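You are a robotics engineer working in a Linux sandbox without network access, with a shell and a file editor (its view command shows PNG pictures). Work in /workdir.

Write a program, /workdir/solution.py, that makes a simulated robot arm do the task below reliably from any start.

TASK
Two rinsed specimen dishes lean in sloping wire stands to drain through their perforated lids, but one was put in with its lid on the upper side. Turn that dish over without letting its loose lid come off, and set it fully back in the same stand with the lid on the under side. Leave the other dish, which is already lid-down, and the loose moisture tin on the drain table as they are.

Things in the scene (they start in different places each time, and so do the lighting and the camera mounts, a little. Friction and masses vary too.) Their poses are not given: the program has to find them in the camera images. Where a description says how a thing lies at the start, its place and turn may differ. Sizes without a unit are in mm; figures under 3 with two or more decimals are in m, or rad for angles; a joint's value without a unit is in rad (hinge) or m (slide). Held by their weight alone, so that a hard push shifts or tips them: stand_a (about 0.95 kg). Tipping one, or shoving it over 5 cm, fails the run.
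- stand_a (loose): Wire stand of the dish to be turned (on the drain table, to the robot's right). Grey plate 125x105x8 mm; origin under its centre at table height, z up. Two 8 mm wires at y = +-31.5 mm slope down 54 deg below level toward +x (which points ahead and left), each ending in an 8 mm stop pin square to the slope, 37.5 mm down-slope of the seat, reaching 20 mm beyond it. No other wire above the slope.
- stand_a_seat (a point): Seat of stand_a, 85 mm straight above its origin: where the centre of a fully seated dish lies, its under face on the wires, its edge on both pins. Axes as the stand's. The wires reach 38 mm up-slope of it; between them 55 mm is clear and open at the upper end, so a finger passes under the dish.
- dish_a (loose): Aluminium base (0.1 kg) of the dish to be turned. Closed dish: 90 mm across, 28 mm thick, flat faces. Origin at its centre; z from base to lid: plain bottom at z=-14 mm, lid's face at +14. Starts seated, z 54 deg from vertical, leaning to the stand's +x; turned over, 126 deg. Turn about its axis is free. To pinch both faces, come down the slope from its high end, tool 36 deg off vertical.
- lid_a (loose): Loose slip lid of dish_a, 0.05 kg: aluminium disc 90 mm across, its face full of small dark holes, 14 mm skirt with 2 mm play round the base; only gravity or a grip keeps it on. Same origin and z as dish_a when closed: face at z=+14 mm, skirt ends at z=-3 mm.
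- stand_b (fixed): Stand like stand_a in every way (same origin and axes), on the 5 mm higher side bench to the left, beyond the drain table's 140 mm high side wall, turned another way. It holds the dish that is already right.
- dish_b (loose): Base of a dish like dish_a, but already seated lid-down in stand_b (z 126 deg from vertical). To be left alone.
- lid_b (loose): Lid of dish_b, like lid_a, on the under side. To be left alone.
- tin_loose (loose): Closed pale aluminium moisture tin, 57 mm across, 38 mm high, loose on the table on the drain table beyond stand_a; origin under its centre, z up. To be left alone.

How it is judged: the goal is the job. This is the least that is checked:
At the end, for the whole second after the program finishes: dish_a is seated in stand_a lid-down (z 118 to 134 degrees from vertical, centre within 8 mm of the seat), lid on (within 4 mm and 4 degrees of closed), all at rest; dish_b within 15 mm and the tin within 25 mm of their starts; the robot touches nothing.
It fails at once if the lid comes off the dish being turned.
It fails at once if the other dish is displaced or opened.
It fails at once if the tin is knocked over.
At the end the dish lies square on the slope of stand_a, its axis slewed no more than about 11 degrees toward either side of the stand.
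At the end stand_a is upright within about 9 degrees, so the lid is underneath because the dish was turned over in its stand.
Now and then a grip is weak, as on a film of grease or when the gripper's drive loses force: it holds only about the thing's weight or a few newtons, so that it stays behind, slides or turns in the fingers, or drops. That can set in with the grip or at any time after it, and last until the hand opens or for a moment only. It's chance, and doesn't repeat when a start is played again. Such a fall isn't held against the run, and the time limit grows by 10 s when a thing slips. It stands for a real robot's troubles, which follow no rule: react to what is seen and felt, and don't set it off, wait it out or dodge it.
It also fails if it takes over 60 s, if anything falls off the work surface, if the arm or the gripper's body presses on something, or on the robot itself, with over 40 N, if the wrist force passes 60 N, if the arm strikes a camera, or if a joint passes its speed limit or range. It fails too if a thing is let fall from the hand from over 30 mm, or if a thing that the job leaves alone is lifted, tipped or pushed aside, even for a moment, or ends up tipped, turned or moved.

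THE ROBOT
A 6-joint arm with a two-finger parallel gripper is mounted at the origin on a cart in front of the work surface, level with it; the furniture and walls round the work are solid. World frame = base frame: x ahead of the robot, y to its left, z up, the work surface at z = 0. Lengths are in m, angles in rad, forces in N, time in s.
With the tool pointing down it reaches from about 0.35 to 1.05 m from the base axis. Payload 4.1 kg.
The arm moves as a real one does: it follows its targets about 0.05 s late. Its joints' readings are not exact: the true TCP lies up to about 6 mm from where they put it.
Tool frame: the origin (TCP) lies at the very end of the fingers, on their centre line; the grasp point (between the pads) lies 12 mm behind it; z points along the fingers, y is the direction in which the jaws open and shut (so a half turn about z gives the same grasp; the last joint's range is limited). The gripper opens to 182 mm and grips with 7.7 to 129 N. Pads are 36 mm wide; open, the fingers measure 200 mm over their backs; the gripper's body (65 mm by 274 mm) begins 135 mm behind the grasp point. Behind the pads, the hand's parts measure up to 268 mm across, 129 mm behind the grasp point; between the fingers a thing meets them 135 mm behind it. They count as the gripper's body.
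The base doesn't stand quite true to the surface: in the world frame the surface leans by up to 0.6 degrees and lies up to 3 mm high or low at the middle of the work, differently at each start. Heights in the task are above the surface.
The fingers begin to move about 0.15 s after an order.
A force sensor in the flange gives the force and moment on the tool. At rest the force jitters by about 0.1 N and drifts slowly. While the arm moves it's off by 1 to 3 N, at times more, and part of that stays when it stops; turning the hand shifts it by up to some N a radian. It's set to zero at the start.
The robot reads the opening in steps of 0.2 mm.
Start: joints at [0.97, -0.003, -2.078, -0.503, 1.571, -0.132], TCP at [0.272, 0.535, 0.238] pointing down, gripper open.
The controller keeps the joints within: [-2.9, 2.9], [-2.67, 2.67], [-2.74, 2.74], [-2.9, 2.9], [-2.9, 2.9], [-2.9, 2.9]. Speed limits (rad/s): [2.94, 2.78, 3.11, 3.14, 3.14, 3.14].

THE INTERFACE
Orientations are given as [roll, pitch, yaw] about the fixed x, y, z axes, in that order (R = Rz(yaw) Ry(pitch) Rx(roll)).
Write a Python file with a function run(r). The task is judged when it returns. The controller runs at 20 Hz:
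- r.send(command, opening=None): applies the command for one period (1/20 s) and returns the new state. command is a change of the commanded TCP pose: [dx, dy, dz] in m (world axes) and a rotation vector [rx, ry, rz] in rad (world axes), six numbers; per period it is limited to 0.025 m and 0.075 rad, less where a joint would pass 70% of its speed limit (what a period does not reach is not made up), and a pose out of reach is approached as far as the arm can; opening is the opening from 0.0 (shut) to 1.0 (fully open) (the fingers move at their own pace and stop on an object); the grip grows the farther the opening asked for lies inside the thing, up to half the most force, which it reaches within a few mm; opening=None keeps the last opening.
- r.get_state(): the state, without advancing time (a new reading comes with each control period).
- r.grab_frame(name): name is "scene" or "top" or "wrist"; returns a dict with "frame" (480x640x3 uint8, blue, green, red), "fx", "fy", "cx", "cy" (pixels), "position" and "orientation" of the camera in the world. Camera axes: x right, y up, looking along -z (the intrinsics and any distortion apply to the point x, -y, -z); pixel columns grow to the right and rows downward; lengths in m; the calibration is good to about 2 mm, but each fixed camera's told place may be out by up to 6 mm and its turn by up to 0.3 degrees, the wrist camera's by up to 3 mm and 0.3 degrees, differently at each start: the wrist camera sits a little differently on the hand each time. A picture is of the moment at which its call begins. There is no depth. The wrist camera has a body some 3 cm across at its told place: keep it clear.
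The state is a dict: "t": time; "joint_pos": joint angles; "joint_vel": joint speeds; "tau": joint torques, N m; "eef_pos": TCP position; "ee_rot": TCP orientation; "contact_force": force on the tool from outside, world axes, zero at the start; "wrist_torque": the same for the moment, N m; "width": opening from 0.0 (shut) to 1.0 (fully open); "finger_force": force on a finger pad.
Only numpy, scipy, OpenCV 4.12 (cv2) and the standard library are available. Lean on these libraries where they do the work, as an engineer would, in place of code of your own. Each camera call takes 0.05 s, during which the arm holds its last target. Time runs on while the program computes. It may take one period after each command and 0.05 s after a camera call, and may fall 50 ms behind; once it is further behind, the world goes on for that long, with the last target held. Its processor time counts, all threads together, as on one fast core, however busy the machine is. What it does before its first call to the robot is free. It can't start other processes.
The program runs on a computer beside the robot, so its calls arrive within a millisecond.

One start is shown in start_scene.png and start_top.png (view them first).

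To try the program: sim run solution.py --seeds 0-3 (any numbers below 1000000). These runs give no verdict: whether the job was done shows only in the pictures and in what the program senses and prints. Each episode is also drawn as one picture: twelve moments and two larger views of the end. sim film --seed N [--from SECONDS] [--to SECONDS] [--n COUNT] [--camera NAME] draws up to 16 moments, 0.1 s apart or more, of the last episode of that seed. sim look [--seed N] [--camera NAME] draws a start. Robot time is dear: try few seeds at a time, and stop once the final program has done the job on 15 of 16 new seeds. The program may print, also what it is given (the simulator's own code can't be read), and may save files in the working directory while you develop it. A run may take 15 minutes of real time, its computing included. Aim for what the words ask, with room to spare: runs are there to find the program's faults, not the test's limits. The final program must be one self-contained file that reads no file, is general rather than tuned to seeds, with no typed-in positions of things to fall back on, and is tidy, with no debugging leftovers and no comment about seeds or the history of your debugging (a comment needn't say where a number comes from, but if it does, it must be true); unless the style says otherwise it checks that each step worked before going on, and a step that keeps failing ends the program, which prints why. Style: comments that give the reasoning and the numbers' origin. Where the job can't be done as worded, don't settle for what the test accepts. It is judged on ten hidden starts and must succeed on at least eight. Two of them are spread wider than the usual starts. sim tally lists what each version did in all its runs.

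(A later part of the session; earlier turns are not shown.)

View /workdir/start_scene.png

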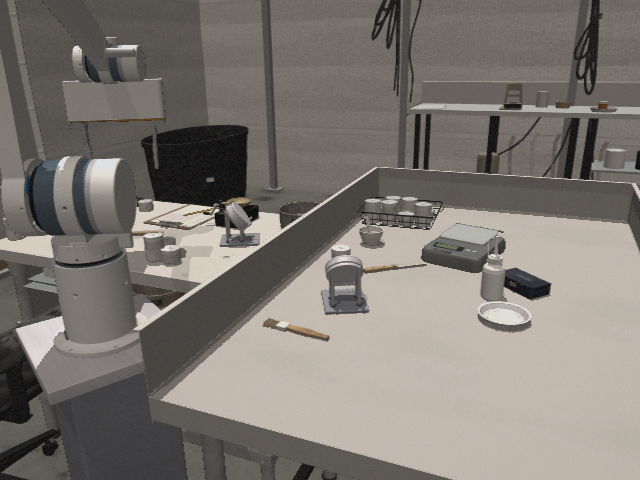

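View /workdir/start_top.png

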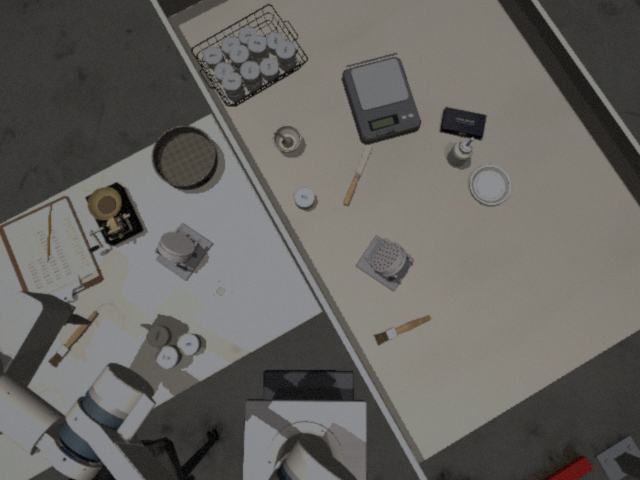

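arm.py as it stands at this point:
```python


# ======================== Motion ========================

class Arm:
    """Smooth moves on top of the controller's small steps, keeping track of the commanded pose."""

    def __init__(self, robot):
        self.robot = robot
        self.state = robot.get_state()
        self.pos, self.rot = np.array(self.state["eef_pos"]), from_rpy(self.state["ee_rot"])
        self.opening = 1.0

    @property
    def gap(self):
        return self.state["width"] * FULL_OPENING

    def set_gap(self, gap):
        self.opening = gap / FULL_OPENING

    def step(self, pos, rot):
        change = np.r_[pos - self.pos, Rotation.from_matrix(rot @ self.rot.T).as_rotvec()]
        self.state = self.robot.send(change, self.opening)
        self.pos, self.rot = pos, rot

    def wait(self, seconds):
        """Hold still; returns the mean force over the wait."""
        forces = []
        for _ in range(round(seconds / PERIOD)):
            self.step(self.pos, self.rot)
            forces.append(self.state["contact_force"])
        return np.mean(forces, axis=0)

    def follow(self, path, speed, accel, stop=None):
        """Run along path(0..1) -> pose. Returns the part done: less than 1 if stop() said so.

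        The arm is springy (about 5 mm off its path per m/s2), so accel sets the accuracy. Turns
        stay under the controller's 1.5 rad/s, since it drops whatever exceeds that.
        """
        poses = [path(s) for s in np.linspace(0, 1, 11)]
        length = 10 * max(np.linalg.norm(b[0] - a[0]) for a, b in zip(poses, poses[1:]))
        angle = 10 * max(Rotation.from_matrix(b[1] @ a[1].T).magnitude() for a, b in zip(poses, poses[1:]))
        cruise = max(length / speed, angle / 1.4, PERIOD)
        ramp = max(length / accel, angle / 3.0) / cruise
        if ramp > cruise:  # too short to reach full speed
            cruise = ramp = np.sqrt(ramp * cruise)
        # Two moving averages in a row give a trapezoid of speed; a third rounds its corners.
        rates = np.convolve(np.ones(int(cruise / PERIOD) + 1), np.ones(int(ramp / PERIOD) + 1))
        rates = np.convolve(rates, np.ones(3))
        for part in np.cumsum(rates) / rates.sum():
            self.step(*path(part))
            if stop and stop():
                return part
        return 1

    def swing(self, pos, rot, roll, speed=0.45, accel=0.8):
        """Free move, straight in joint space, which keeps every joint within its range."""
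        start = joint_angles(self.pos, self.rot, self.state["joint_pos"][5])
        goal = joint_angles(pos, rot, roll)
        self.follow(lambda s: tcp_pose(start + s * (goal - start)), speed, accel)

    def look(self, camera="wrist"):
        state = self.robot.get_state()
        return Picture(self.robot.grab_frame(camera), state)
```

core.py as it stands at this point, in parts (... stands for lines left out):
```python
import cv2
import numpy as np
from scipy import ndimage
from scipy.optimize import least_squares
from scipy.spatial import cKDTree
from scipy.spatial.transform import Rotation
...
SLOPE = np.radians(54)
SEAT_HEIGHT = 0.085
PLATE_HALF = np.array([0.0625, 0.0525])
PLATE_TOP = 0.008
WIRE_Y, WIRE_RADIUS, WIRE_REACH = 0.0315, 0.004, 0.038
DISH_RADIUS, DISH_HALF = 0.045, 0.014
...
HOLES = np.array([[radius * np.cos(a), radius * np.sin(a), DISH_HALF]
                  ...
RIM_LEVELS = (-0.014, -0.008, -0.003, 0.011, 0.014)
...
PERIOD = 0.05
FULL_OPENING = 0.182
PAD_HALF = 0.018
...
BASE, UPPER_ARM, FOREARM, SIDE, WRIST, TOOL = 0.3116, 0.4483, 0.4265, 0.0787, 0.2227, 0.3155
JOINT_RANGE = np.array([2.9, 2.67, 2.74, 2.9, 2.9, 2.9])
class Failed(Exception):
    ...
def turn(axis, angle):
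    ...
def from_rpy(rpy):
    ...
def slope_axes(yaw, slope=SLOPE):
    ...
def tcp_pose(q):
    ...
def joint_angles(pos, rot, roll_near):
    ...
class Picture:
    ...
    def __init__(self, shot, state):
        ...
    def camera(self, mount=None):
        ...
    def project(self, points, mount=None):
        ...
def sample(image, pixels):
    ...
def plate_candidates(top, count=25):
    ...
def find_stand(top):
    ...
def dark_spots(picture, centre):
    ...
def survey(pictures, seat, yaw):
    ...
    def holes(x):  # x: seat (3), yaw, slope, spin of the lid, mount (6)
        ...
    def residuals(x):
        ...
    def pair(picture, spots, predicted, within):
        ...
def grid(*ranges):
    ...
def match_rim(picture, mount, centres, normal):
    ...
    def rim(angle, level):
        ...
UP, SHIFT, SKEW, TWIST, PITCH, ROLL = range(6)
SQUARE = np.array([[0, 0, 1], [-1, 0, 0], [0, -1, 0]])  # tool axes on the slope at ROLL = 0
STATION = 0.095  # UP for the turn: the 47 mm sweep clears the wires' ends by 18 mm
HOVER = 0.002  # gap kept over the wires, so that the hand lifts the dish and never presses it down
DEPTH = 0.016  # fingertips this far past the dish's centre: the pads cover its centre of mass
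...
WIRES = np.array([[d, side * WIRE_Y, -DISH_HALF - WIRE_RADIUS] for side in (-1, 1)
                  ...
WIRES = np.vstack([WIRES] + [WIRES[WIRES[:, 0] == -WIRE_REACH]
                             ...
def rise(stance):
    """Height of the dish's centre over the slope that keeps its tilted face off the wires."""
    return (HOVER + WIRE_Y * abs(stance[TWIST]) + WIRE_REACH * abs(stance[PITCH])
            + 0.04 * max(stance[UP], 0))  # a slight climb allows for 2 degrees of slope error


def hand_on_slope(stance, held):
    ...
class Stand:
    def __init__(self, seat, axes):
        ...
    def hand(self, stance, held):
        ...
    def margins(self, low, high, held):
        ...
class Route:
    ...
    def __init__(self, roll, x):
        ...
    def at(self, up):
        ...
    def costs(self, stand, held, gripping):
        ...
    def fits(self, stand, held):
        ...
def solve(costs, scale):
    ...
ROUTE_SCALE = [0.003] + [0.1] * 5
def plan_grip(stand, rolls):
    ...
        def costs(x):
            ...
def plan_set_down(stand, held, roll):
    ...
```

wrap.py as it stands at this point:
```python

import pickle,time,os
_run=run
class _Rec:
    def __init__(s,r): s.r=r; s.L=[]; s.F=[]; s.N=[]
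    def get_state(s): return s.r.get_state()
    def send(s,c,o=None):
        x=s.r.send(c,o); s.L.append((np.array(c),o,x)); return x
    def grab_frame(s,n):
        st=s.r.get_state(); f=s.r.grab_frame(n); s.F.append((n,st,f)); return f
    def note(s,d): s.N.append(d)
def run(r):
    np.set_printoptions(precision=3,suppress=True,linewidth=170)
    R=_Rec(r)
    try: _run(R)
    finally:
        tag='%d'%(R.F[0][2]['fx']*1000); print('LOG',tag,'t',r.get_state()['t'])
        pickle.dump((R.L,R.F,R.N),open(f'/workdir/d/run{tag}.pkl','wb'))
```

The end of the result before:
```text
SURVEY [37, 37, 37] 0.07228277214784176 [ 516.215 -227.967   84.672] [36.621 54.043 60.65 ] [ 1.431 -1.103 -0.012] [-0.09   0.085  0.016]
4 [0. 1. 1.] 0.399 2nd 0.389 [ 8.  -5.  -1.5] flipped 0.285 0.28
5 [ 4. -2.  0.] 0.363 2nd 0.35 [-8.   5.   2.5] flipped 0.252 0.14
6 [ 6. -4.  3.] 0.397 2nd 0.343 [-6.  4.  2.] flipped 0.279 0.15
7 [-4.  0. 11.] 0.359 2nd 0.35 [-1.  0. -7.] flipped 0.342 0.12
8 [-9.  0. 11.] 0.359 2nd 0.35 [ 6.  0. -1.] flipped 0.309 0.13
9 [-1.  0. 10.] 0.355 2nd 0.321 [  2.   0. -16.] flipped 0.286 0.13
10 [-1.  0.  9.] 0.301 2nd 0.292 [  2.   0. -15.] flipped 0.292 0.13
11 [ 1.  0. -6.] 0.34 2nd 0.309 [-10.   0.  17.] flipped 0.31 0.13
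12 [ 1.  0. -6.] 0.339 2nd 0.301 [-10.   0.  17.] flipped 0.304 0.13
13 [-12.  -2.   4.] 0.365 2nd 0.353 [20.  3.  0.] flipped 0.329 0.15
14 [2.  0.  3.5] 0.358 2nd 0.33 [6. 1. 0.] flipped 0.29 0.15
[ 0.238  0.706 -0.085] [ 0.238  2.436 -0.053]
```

```bash
cd /workdir; cat > t3.py <<'E'
from core import *
import pickle,time
np.set_printoptions(precision=3,suppress=True,linewidth=170)
L,F,N=pickle.load(open('d/run509567.pkl','rb')); held=N[0]['held']
seat,axes,mount=survey([Picture(F[i][2],F[i][1]) for i in (1,2,3)],np.array([.523,-.225,.085]),np.radians(35))
ims=[]
for i in (7,8,9,10,11):
    im=F[i][2]['frame'][190:350,280:345]
    g=np.log(im.astype(np.float32)); g=(g-np.log(45))/np.log(190/45)*255
    ims.append(cv2.resize(np.clip(g,0,255).astype(np.uint8),None,fx=6,fy=6,interpolation=cv2.INTER_NEAREST))
    print(i,F[i][2]['frame'][272:284,282:340].mean((0,2)).round().astype(int))
p=Picture(F[7][2],F[7][1])
for z in (-14,-8,-3,11,14):
    a=np.radians(19); print(z,p.project(p.tcp+p.tool@(held+[0,0,.003]+np.array([45*np.sin(a),z,-45*np.cos(a)])/1e3),mount)-[282,0])
cv2.imwrite('m.png',np.hstack(ims))
E
python3 t3.py
```

View /workdir/m.png

```text
SURVEY [37, 37, 37] 0.07228277214784176 [ 516.215 -227.967   84.672] [36.621 54.043 60.65 ] [ 1.431 -1.103 -0.012] [-0.09   0.085  0.016]
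7 [82 81 91 94 92 93 94 93 93 97 98 98 98 97 97 97 96 97 97 97 96 97 97 97 97 97 97 97 98 97 97 97 95 84 88 91 92 92 81 76 76 76 76 75 68 65 66 66 66 65 66 66 66 65 66 66
 66 65]
8 [82 82 92 93 94 94 94 94 94 97 98 98 98 98 98 97 98 97 97 98 97 98 98 97 98 97 98 97 98 97 97 98 96 84 88 92 93 92 82 76 76 76 77 76 68 66 66 66 66 66 66 66 66 66 66 66
 67 66]
9 [83 82 92 93 93 94 93 93 93 97 98 98 98 98 97 98 98 97 97 98 98 97 97 97 97 98 98 97 97 98 97 98 95 84 87 92 93 92 81 76 76 76 76 76 68 66 66 66 66 66 65 66 66 66 66 66
 66 66]
10 [ 86  85  95  97  97  97  97  97  95 101 101 101 102 101 101 101 101 101 101 101 101 101 101 101 100 101 101 101 101 101 101 101  99  87  91  95  96  95  84  79  79  79
  79  78  71  68  68  68  69  69  68  69  68  68  69  68  68  68]
11 [ 88  86  97  99  99  99  99  99  97 103 104 104 104 104 104 103 103 103 102 103 103 103 103 103 103 102 103 103 103 103 103 104 101  88  93  98  98  97  86  81  81  81
  81  80  72  70  70  70  70  70  70  70  70  69  70  70  70  69]
-14 [-13.381 269.233]
-8 [ -2.35  269.228]
-3 [  6.841 269.224]
11 [ 32.571 269.212]
14 [ 38.083 269.209]
```

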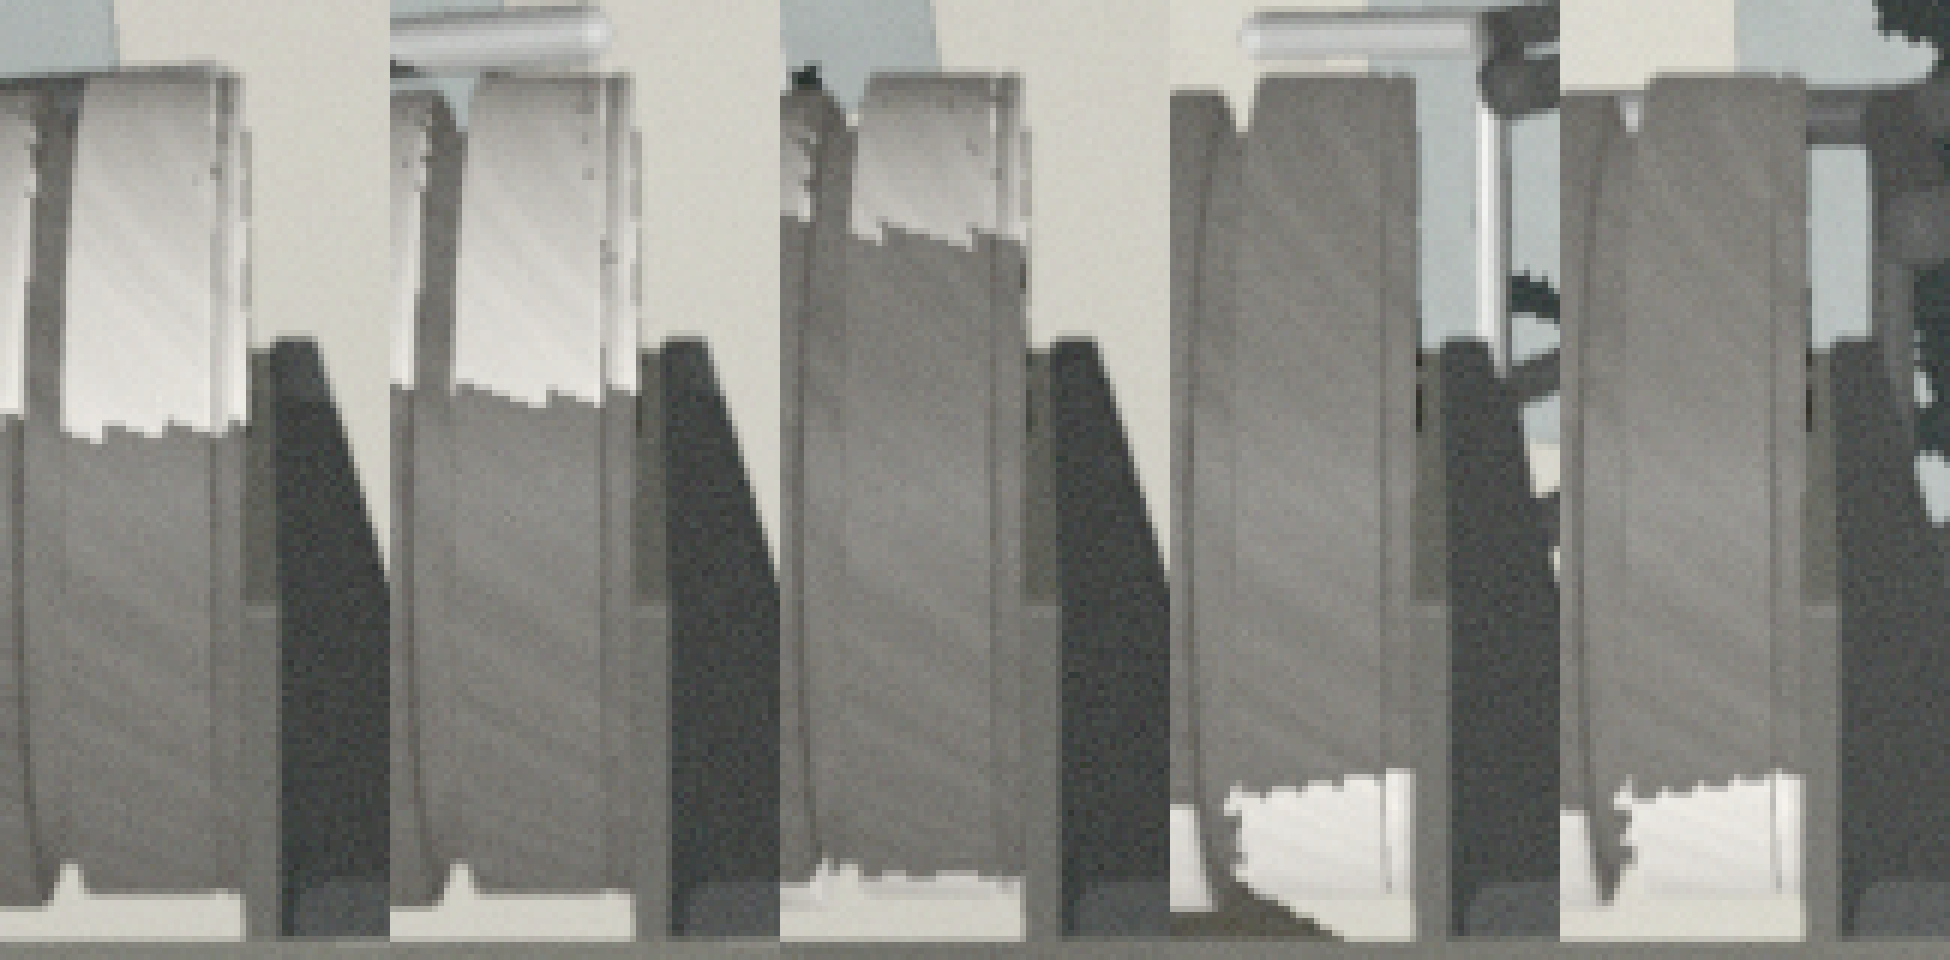

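```bash
cd /workdir; python3 - <<'E'
s=open('arm.py').read()
s=s.replace('''        self.follow(lambda s: tcp_pose(start + s * (goal - start)), speed, accel)
''','''        self.follow(lambda s: tcp_pose(start + s * (goal - start)), speed, accel)
        self.wait(0.4)
''')
open('arm.py','w').write(s)
s=open('core.py').read()
s=s.replace("+ 0.04 * max(stance[UP], 0))  # a slight climb allows for 2 degrees of slope error","+ 0.02 * max(stance[UP], 0))  # a slight climb allows for a degree of slope error")
open('core.py','w').write(s)
E
cat > task0.py <<'E'

def clear_gap(stance):
    return 2*(DISH_HALF+rise(stance)+PAD_HALF*abs(stance[TWIST])+DISH_RADIUS*abs(stance[PITCH])+.006)
def run(r):
    arm=Arm(r)
    seat,yaw,m=find_stand(arm.look('top')); print(seat,np.degrees(yaw),m)
    sq=Stand(seat,slope_axes(yaw)).hand(np.zeros(6),np.zeros(3))
    side=-np.sign(joint_angles(*sq,0)[5])
    hover=seat+[0,0,.16]+turn(2,yaw)@[.04,0,0]
    pics=[]
    for k in (-1,0,1):
        roll=k*side*np.pi/2
        arm.swing(hover,slope_axes(yaw,np.pi/2)@SQUARE@turn(2,roll),roll)
        pics.append(arm.look())
    seat,axes,mount=survey(pics,seat,yaw); st=Stand(seat,axes)
    g,held=plan_grip(st,(np.pi,-np.pi)); print(g.low,g.high,held)
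    r.note(dict(seat=seat,axes=axes,mount=mount,held=held))
    def slide(a,b,speed=.07,accel=.12,stop=None):
        return arm.follow(lambda s:st.hand(a+s*(b-a),held),speed,accel,stop)
    def rep(n):
        f=arm.wait(.3); arm.look(); print(n,round(arm.state['t'],2),arm.state['joint_pos'][[2,5]],(arm.state['eef_pos']-arm.pos)@axes*1e3,f@axes,round(arm.gap*1e3,1),round(arm.state['finger_force'],1))
    gap=clear_gap(g.at(.06))
    arm.set_gap(gap)
    arm.swing(*st.hand(g.high,held),g.low[ROLL]); rep('station')
    slide(g.high,g.low); rep('low')
    for w in np.arange(gap,.022,-.002): arm.set_gap(w); arm.wait(.05)
    arm.set_gap(.022); rep('closed')
    slide(g.low,g.at(.02)); rep('up20')
    slide(g.at(.02),g.high); rep('station')
    p=plan_set_down(st,held,0)
    slide(g.high,p.high); rep('flipped')
    slide(p.high,p.at(.01)); rep('near')
    f0=arm.wait(.2)
    s=slide(p.at(.01),p.at(-.01),.012,.05,lambda:(arm.state['contact_force']-f0)@axes[:,0]<-2.5); rep('seated'); here=p.at(.01-.02*s); print('up',here[0])
    for w in np.arange(.028,.048,.002): arm.set_gap(w); arm.wait(.05)
    rep('open')
    slide(here,p.high); rep('out')
E
cat core.py arm.py task0.py wrap.py > try0.py; sim run try0.py --seeds 1-2; sim run try0.py --seeds 7;  sim run try0.py --seeds 10
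```

```text
seed 1: ran (28.74 s, 0.29 s of it while the program computed)
  peaks (forces smoothed over 0.04 s; joint_speed as a share of its limit): {'wrist_N': 8.8, 'joint_speed': 0.44}
  printed:
    [ 0.592 -0.228  0.085] 55.0 0.75195014
    SURVEY [37, 37, 37] 0.06277654525780646 [ 596.706 -241.489   81.827] [52.677 54.373  0.877] [ 1.362  1.501 -0.001] [-0.03   0.06  -0.011]
    [ 0.     0.     0.149 -0.026 -0.006  3.142] [ 0.095  0.     0.016 -0.002  0.     3.142] [-0.002  0.    -0.015]
    station 10.29 [-2.132  2.863] [0.002 0.112 0.59 ] [0.206 2.341 3.73 ] 47.9 0.0
    low 12.69 [-2.061  2.865] [-0.211  0.012  0.872] [-0.079  2.27   3.626] 47.9 0.0
    closed 13.69 [-2.061  2.865] [-0.22  -0.004  0.845] [-0.386  1.64   2.825] 27.8 64.5
    up20 14.99 [-2.08   2.865] [-0.893 -0.718  0.378] [1.781 2.257 2.929] 27.8 64.5
    station 17.09 [-2.132  2.863] [-0.416  0.021  0.771] [1.554 2.533 2.476] 27.8 64.5
    flipped 20.24 [-2.141 -0.264] [-0.582  0.369  1.29 ] [ 1.258  7.196 -6.305] 27.8 64.5
    near 22.49 [-2.196 -0.172] [-0.179  0.05   0.84 ] [ 0.92   6.732 -6.016] 27.8 64.5
    seated 24.14 [-2.199 -0.159] [-0.743 -0.676  1.282] [-7.318  7.908 -4.526] 27.8 64.5
    up -0.0011764705882352944
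    open 24.99 [-2.2   -0.159] [-0.681 -0.614  1.257] [ 0.003  6.852 -5.275] 45.8 0.0
    out 27.39 [-2.141 -0.264] [-0.418  0.002  0.773] [ 0.525  6.754 -5.27 ] 46.0 0.0
    LOG 509567 t 27.4417
seed 2: ran (29.52 s, 0.57 s of it while the program computed)
  peaks (forces smoothed over 0.04 s; joint_speed as a share of its limit): {'wrist_N': 3.41, 'joint_speed': 0.45}
  printed:
    [ 0.514 -0.27   0.085] 35.0 0.7120232
    SURVEY [37, 37, 37] 0.09313952764434813 [ 507.406 -273.097   79.517] [35.943 53.953  0.588] [ 1.524 -0.99  -0.001] [0.081 0.092 0.012]
    [ 0.    -0.    -0.16   0.142  0.024 -3.142] [ 0.095  0.    -0.354  0.136  0.    -3.142] [ 0.006  0.    -0.014]
    station 10.97 [-2.666 -2.865] [-0.438  0.569 -0.038] [-0.509  1.192  0.761] 61.5 0.0
    low 13.37 [-2.532 -2.865] [-0.245  0.107  0.599] [-0.734  1.319  0.645] 61.5 0.0
    closed 14.72 [-2.532 -2.865] [-0.243  0.118  0.583] [-1.054  2.375  0.289] 27.8 64.5
    up20 16.02 [-2.563 -2.865] [-0.422  0.074  1.023] [0.521 1.548 0.111] 27.8 64.5
    station 18.12 [-2.664 -2.865] [-0.493  0.069  0.123] [0.514 1.47  0.005] 27.8 64.5
    flipped 21.22 [-2.429 -0.159] [-0.516  0.296  0.045] [ 0.202  1.702 -3.478] 27.8 64.5
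    near 23.47 [-2.466 -0.024] [-0.183  0.178  0.717] [-0.262  1.568 -3.524] 27.8 64.5
    seated 24.97 [-2.466 -0.01 ] [-0.177  0.123  0.665] [-2.679 -0.338 -3.572] 27.8 64.5
    up 0.0005882352941176464
    open 25.82 [-2.466 -0.01 ] [-0.151  0.156  0.664] [-0.932  1.553 -3.06 ] 45.8 0.0
    out 28.17 [-2.427 -0.158] [-0.34  0.26  0.82] [-0.379  1.509 -2.876] 46.0 0.0
    LOG 509567 t 28.2167
seed 1 drawn, picture: /workdir/pics/film_5_1.png
seed 2 drawn, picture: /workdir/pics/film_5_2.png
2 run
seed 7: ran (29.73 s, 0.43 s of it while the program computed)
  peaks (forces smoothed over 0.04 s; joint_speed as a share of its limit): {'wrist_N': 4.33, 'joint_speed': 0.54}
  printed:
    [ 0.442 -0.174  0.085] 14.999999999999998 0.70483077
    SURVEY [37, 37, 37] 0.07764987792535544 [ 435.662 -176.172   82.55 ] [16.231 53.952  0.733] [ 0.455  0.19  -0.008] [ 0.038  0.103 -0.001]
    [ 0.     0.     0.192  0.148  0.101 -3.142] [ 0.095  0.     0.251  0.315  0.    -3.142] [0.001 0.    0.002]
    station 11.13 [-2.655 -2.866] [-0.848 -0.331  0.281] [-2.223  0.804 -1.114] 77.7 0.0
    low 13.53 [-2.706 -2.708] [0.03  1.485 0.152] [-2.412  0.521 -1.151] 77.7 0.0
    closed 15.28 [-2.704 -2.708] [-0.277  0.243  0.724] [-4.487  1.419 -2.084] 27.8 64.5
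    up20 16.58 [-2.704 -2.737] [-0.995 -1.004  1.378] [-0.451  0.931 -2.223] 27.8 64.5
    station 18.68 [-2.655 -2.865] [-0.383  0.428  0.53 ] [-1.029  0.637 -2.427] 27.8 64.5
    flipped 21.63 [-2.653  0.016] [-1.807 -1.896  2.034] [ 0.116 -2.946 -5.559] 27.8 64.5
    near 23.88 [-2.708  0.183] [-0.187  0.389 -0.073] [-0.121 -2.989 -5.814] 27.8 64.5
    seated 25.18 [-2.708  0.196] [-0.176  0.248  0.87 ] [-4.262 -5.494 -4.999] 27.8 64.5
    up 0.0029411764705882353
    open 26.03 [-2.708  0.196] [-0.16   0.302  0.87 ] [-1.81  -3.265 -4.392] 45.8 0.0
    out 28.38 [-2.658  0.017] [-0.297  0.562  0.759] [-1.341 -2.839 -4.606] 46.0 0.0
    LOG 509567 t 28.4333
seed 7 drawn, picture: /workdir/pics/film_6_7.png
1 run
seed 10: ran (29.15 s, 0.55 s of it while the program computed)
  peaks (forces smoothed over 0.04 s; joint_speed as a share of its limit): {'wrist_N': 3.14, 'joint_speed': 0.43}
  printed:
    [ 0.667 -0.228  0.085] 55.0 0.71900564
    SURVEY [37, 37, 37] 0.06081412307962109 [ 667.743 -236.705   80.066] [52.344 54.149  0.957] [1.529 1.358 0.002] [-0.082  0.051 -0.009]
    [ 0.     0.     0.174 -0.093 -0.025  3.142] [ 0.095  0.     0.132 -0.038  0.     3.142] [-0.005  0.    -0.01 ]
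    station 10.65 [-1.894  2.864] [0.021 0.045 0.54 ] [ 1.069 -2.235 -0.267] 53.7 0.0
    low 13.05 [-1.905  2.865] [0.869 1.856 0.189] [ 0.518 -2.417 -0.289] 53.7 0.0
    closed 14.2 [-1.902  2.865] [-0.166  0.116  0.801] [ 0.211 -2.409 -1.471] 27.8 64.5
    up20 15.5 [-1.902  2.865] [-1.289 -1.494  1.648] [ 2.403 -2.024 -1.151] 27.8 64.5
    station 17.6 [-1.894  2.864] [-0.352  0.106  0.746] [ 2.482 -2.378 -1.592] 27.8 64.5
    flipped 20.75 [-2.016 -0.145] [-1.549 -0.728 -0.822] [ 1.916 -1.549  2.431] 27.8 64.5
    near 23.0 [-2.055 -0.07 ] [-0.186  0.048  0.855] [ 1.774 -1.268  2.612] 27.8 64.5
    seated 24.55 [-2.057 -0.061] [-0.175  0.142  0.893] [-2.095 -2.759  2.756] 27.8 64.5
    up 0.0
    open 25.4 [-2.057 -0.061] [-0.121  0.19   0.902] [ 0.374 -1.304  3.407] 45.8 0.0
    out 27.8 [-2.018 -0.145] [-0.434 -0.015  0.787] [ 1.206 -1.386  3.595] 46.0 0.0
    LOG 509567 t 27.85
seed 10 drawn, picture: /workdir/pics/film_7_10.png
1 run
```

```bash
cd /workdir; sed -i "s/tag='%d'%(R.F\[0\]\[2\]\['fx'\]\*1000)/tag='%d'%(R.F[0][2]['position'][0]*1e6)/" wrap.py; cat core.py arm.py task0.py wrap.py > try0.py; sim run try0.py --seeds 20-23 | grep -v drawn; ls d; cat > t4.py <<'E'
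from core import *
import pickle,glob
np.set_printoptions(precision=2,suppress=True,linewidth=170)
ims=[]
for fn in sorted(glob.glob('d/run*.pkl')):
    L,F,N=pickle.load(open(fn,'rb')); n=N[0]; o=[]
    for i in (1,2,3):
        p=Picture(F[i][2],F[i][1]); eye=(p.camera(n['mount'])[0]-n['seat'])@n['axes']
        tw=np.arctan2(eye[1],eye[0]); gr=np.arccos(.045/np.hypot(*eye[:2])); r=np.arange(.040,.050,.0001)
        for s in (-1,1):
            P=np.stack(np.broadcast_arrays(r[:,None]*np.cos(tw+s*gr),r[:,None]*np.sin(tw+s*gr),np.linspace(0,.012,12)),-1)
            g=np.abs(np.gradient(ndimage.gaussian_filter1d(sample(p.grey,p.project(n['seat']+P@n['axes'].T,n['mount'])).mean(1),5))); o.append(r[g.argmax()]*1e3)
    # first touch of the lower finger
    k=[i for i,(c,op,s) in enumerate(L) if s['finger_force']>.15][0]; s=L[k][2]; R=from_rpy(s['ee_rot'])
    loc=(s['eef_pos']+R@n['held']-n['seat'])@n['axes']; a=n['axes'].T@R
    print(fn,np.array(o),np.median(o),'touch gap expected %.1f seen %.1f'%(2e3*(.014+loc[2]+.018*abs(a[2,0])),s['width']*182))
E
python3 t4.py
```

```text
seed 20: ran (28.53 s, 0.23 s of it while the program computed)
  peaks (forces smoothed over 0.04 s; joint_speed as a share of its limit): {'wrist_N': 3.57, 'joint_speed': 0.44}
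  printed:
    [ 0.508 -0.213  0.085] 59.99999999999999 0.6272859
    SURVEY [37, 37, 37] 0.07210585273031829 [ 504.176 -209.041   85.006] [60.243 54.162 -0.099] [ 0.243 -0.232 -0.   ] [0.003 0.096 0.003]
    [0.    0.    0.    0.    0.    3.142] [0.095 0.    0.    0.    0.    3.142] [ 0.     0.    -0.016]
    station 10.08 [-2.241  2.632] [-0.184 -0.01   0.688] [-2.855  0.428 -7.93 ] 46.4 0.0
    low 12.48 [-2.352  2.737] [-0.157  0.01   0.84 ] [-3.161  0.534 -8.441] 46.4 0.0
    closed 13.48 [-2.352  2.737] [-0.156  0.02   0.82 ] [-3.46   0.432 -9.247] 27.8 64.5
    up20 14.78 [-2.334  2.714] [-0.336 -0.038  1.027] [-1.316  0.602 -8.945] 27.8 64.5
    station 16.88 [-2.241  2.632] [-0.418 -0.047  0.764] [-1.229  0.628 -9.176] 27.8 64.5
    flipped 20.03 [-2.241 -0.509] [-1.429 -0.891  1.035] [-1.2   -8.058 -2.071] 27.8 64.5
    near 22.28 [-2.347 -0.415] [-0.163  0.005  0.837] [-1.898 -7.899 -2.163] 27.8 64.5
    seated 23.93 [-2.356 -0.402] [-0.202 -0.164  0.903] [-5.86  -6.955 -2.053] 27.8 64.5
    up -0.0011764705882352944
    open 24.78 [-2.356 -0.402] [-0.183 -0.156  0.932] [-2.691 -7.961 -1.135] 45.8 0.0
    out 27.18 [-2.244 -0.509] [-0.426 -0.057  0.767] [-2.548 -7.855 -1.204] 46.0 0.0
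    LOG 361207 t 27.2333
seed 21: ran (29.19 s, 0.39 s of it while the program computed)
  peaks (forces smoothed over 0.04 s; joint_speed as a share of its limit): {'wrist_N': 7.52, 'joint_speed': 0.43}
  printed:
    [ 0.667 -0.216  0.085] 45.0 0.6881365
    SURVEY [37, 37, 37] 0.0626375065272987 [ 658.205 -225.142   84.095] [43.09  54.654  0.57 ] [-0.622 -0.477 -0.003] [ 0.136 -0.031  0.003]
    [ 0.    -0.    -0.137  0.019  0.001 -3.142] [ 0.095  0.    -0.257  0.034  0.    -3.142] [ 0.001  0.    -0.017]
    station 10.74 [-2.355 -2.865] [0.366 0.989 0.802] [-0.066  0.46   1.189] 49.3 0.0
    low 13.14 [-2.249 -2.865] [-0.294  0.036  0.92 ] [-0.677  1.133  1.132] 49.3 0.0
    closed 14.19 [-2.249 -2.865] [-0.201  0.118  0.819] [-1.756  1.377  0.221] 27.8 64.5
    up20 15.49 [-2.274 -2.865] [-0.299  0.296  1.738] [1.472 0.832 0.241] 27.8 64.5
    station 17.59 [-2.354 -2.864] [-0.491  0.033  0.801] [1.402 0.642 0.248] 27.8 64.5
    flipped 20.74 [-2.186  0.049] [ 0.496  1.179 -0.254] [ 0.973 -1.461 -1.279] 27.8 64.5
    near 22.99 [-2.184  0.143] [-0.037  0.449  0.77 ] [ 0.643 -0.933 -1.097] 27.8 64.5
    seated 24.59 [-2.179  0.154] [-0.613 -0.588  0.759] [-7.398  0.577 -0.482] 27.8 64.5
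    up -0.0005882352941176464
    open 25.44 [-2.179  0.154] [-0.543 -0.531  0.715] [-0.454 -1.035 -0.358] 45.8 0.0
    out 27.84 [-2.185  0.049] [-0.281  0.313  0.597] [-0.034 -0.828 -0.614] 46.0 0.0
    LOG 374615 t 27.8917
seed 22: ran (28.9 s, 0.2 s of it while the program computed)
  peaks (forces smoothed over 0.04 s; joint_speed as a share of its limit): {'wrist_N': 6.96, 'joint_speed': 0.44}
  printed:
    [ 0.523 -0.36   0.085] 55.0 0.74825186
    SURVEY [37, 37, 37] 0.0695140649029331 [ 523.592 -363.671   80.399] [53.558 54.279  0.627] [ 0.856 -0.772 -0.   ] [ 0.06  -0.023  0.009]
    [0.    0.    0.    0.    0.    3.142] [0.095 0.    0.    0.    0.    3.142] [ 0.     0.    -0.016]
    station 10.5 [-1.982  2.623] [-0.238 -0.239  0.591] [ 1.338 -2.097  1.44 ] 46.4 0.0
    low 12.9 [-2.086  2.709] [-0.181  0.026  0.855] [ 0.524 -2.18   1.046] 46.4 0.0
    closed 13.9 [-2.086  2.709] [-0.18   0.035  0.834] [ 0.37  -2.328  0.172] 27.8 64.5
    up20 15.2 [-2.069  2.691] [-0.284 -0.006  1.086] [ 2.72  -1.896  0.273] 27.8 64.5
    station 17.3 [-1.982  2.623] [-0.423 -0.007  0.771] [ 2.755 -2.01  -0.068] 27.8 64.5
    flipped 20.45 [-1.982 -0.518] [-1.632 -0.987  1.072] [2.876 1.312 1.811] 27.8 64.5
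    near 22.7 [-2.081 -0.44 ] [-0.174  0.035  0.855] [2.463 1.185 1.696] 27.8 64.5
    seated 24.3 [-2.09 -0.43] [-0.326 -0.077  0.761] [-4.743  4.549  4.49 ] 27.8 64.5
    up -0.0005882352941176464
    open 25.15 [-2.09 -0.43] [-0.281 -0.171  1.014] [0.716 1.277 2.87 ] 45.8 0.0
    out 27.55 [-1.986 -0.518] [-0.416  0.004  0.785] [1.357 1.173 2.656] 46.0 0.0
    LOG 371163 t 27.6
seed 23: ran (29.27 s, 0.42 s of it while the program computed)
  peaks (forces smoothed over 0.04 s; joint_speed as a share of its limit): {'wrist_N': 5.61, 'joint_speed': 0.48}
  printed:
    [ 0.46  -0.279  0.085] 25.0 0.71016616
    SURVEY [37, 37, 37] 0.06665207106653098 [ 457.383 -278.088   88.183] [24.052 54.154 -0.043] [ 1.011 -0.73   0.001] [0.079 0.095 0.009]
    [ 0.    -0.    -0.125  0.024  0.003 -3.142] [ 0.095  0.    -0.147  0.146  0.    -3.142] [ 0.001  0.    -0.019]
    station 10.97 [-2.705 -2.865] [-0.552  0.246  0.06 ] [-2.67   3.907  0.522] 56.6 0.0
    low 13.38 [-2.668 -2.865] [-0.173  0.486  0.837] [-2.79   4.77   0.122] 56.6 0.0
    closed 14.62 [-2.668 -2.865] [-0.219  0.277  0.435] [-3.559  5.646 -0.893] 27.8 64.5
    up20 15.93 [-2.685 -2.865] [-0.715 -0.195  0.266] [-1.153  4.618 -1.048] 27.8 64.5
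    station 18.02 [-2.707 -2.864] [ 0.588  2.138 -0.098] [-1.161  3.824 -0.473] 27.8 64.5
    flipped 21.07 [-2.596 -0.   ] [-0.131  0.454  0.697] [-1.73  -2.756 -8.816] 27.8 64.5
    near 23.32 [-2.617  0.134] [-0.123  0.601  0.8  ] [-1.817 -3.068 -8.975] 27.8 64.5
    seated 24.73 [-2.617  0.147] [ 0.332  2.038 -0.306] [-6.05  -5.473 -8.513] 27.8 64.5
    up 0.0017647058823529408
    open 25.57 [-2.614  0.147] [-0.33   0.012  0.505] [-3.071 -2.665 -8.143] 45.8 0.0
    out 27.93 [-2.596  0.   ] [-0.325  0.438  0.702] [-2.882 -2.68  -8.313] 46.0 0.0
    LOG 341457 t 27.975
4 run
dist.npy
p0.pkl
p1.pkl
run341457.pkl
run361207.pkl
run371163.pkl
run374615.pkl
run509567.pkl
d/run341457.pkl [44.2 45.5 44.8 44.  44.7 44.4] 44.55000000000013 touch gap expected 36.1 seen 35.7
d/run361207.pkl [44.5 47.5 44.  46.3 45.  45.1] 45.05000000000014 touch gap expected 33.6 seen 31.4
d/run371163.pkl [44.9 45.6 45.1 45.4 47.5 45.5] 45.45000000000016 touch gap expected 33.6 seen 29.4
d/run374615.pkl [43.6 45.3 45.3 45.4 45.2 45.4] 45.30000000000015 touch gap expected 35.6 seen 32.5
d/run509567.pkl [45.5 45.2 44.8 44.3 48.2 45.2] 45.20000000000015 touch gap expected 44.9 seen 38.7
```

```bash
cd /workdir; cat > t5.py <<'E'
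from core import *
import pickle,glob
rows=[]
for fn in sorted(glob.glob('d/run*.pkl')):
    L,F,N=pickle.load(open(fn,'rb'))
    rows.append(np.hstack([cv2.resize(cv2.convertScaleAbs(F[i][2]['frame'][165:355,245:350],alpha=1.4),None,fx=2,fy=2,interpolation=cv2.INTER_CUBIC) for i in (4,5,6,7,8,9,10,12,13)]))
cv2.imwrite('m.png',np.vstack(rows))
E
python3 t5.py
```

View /workdir/m.png

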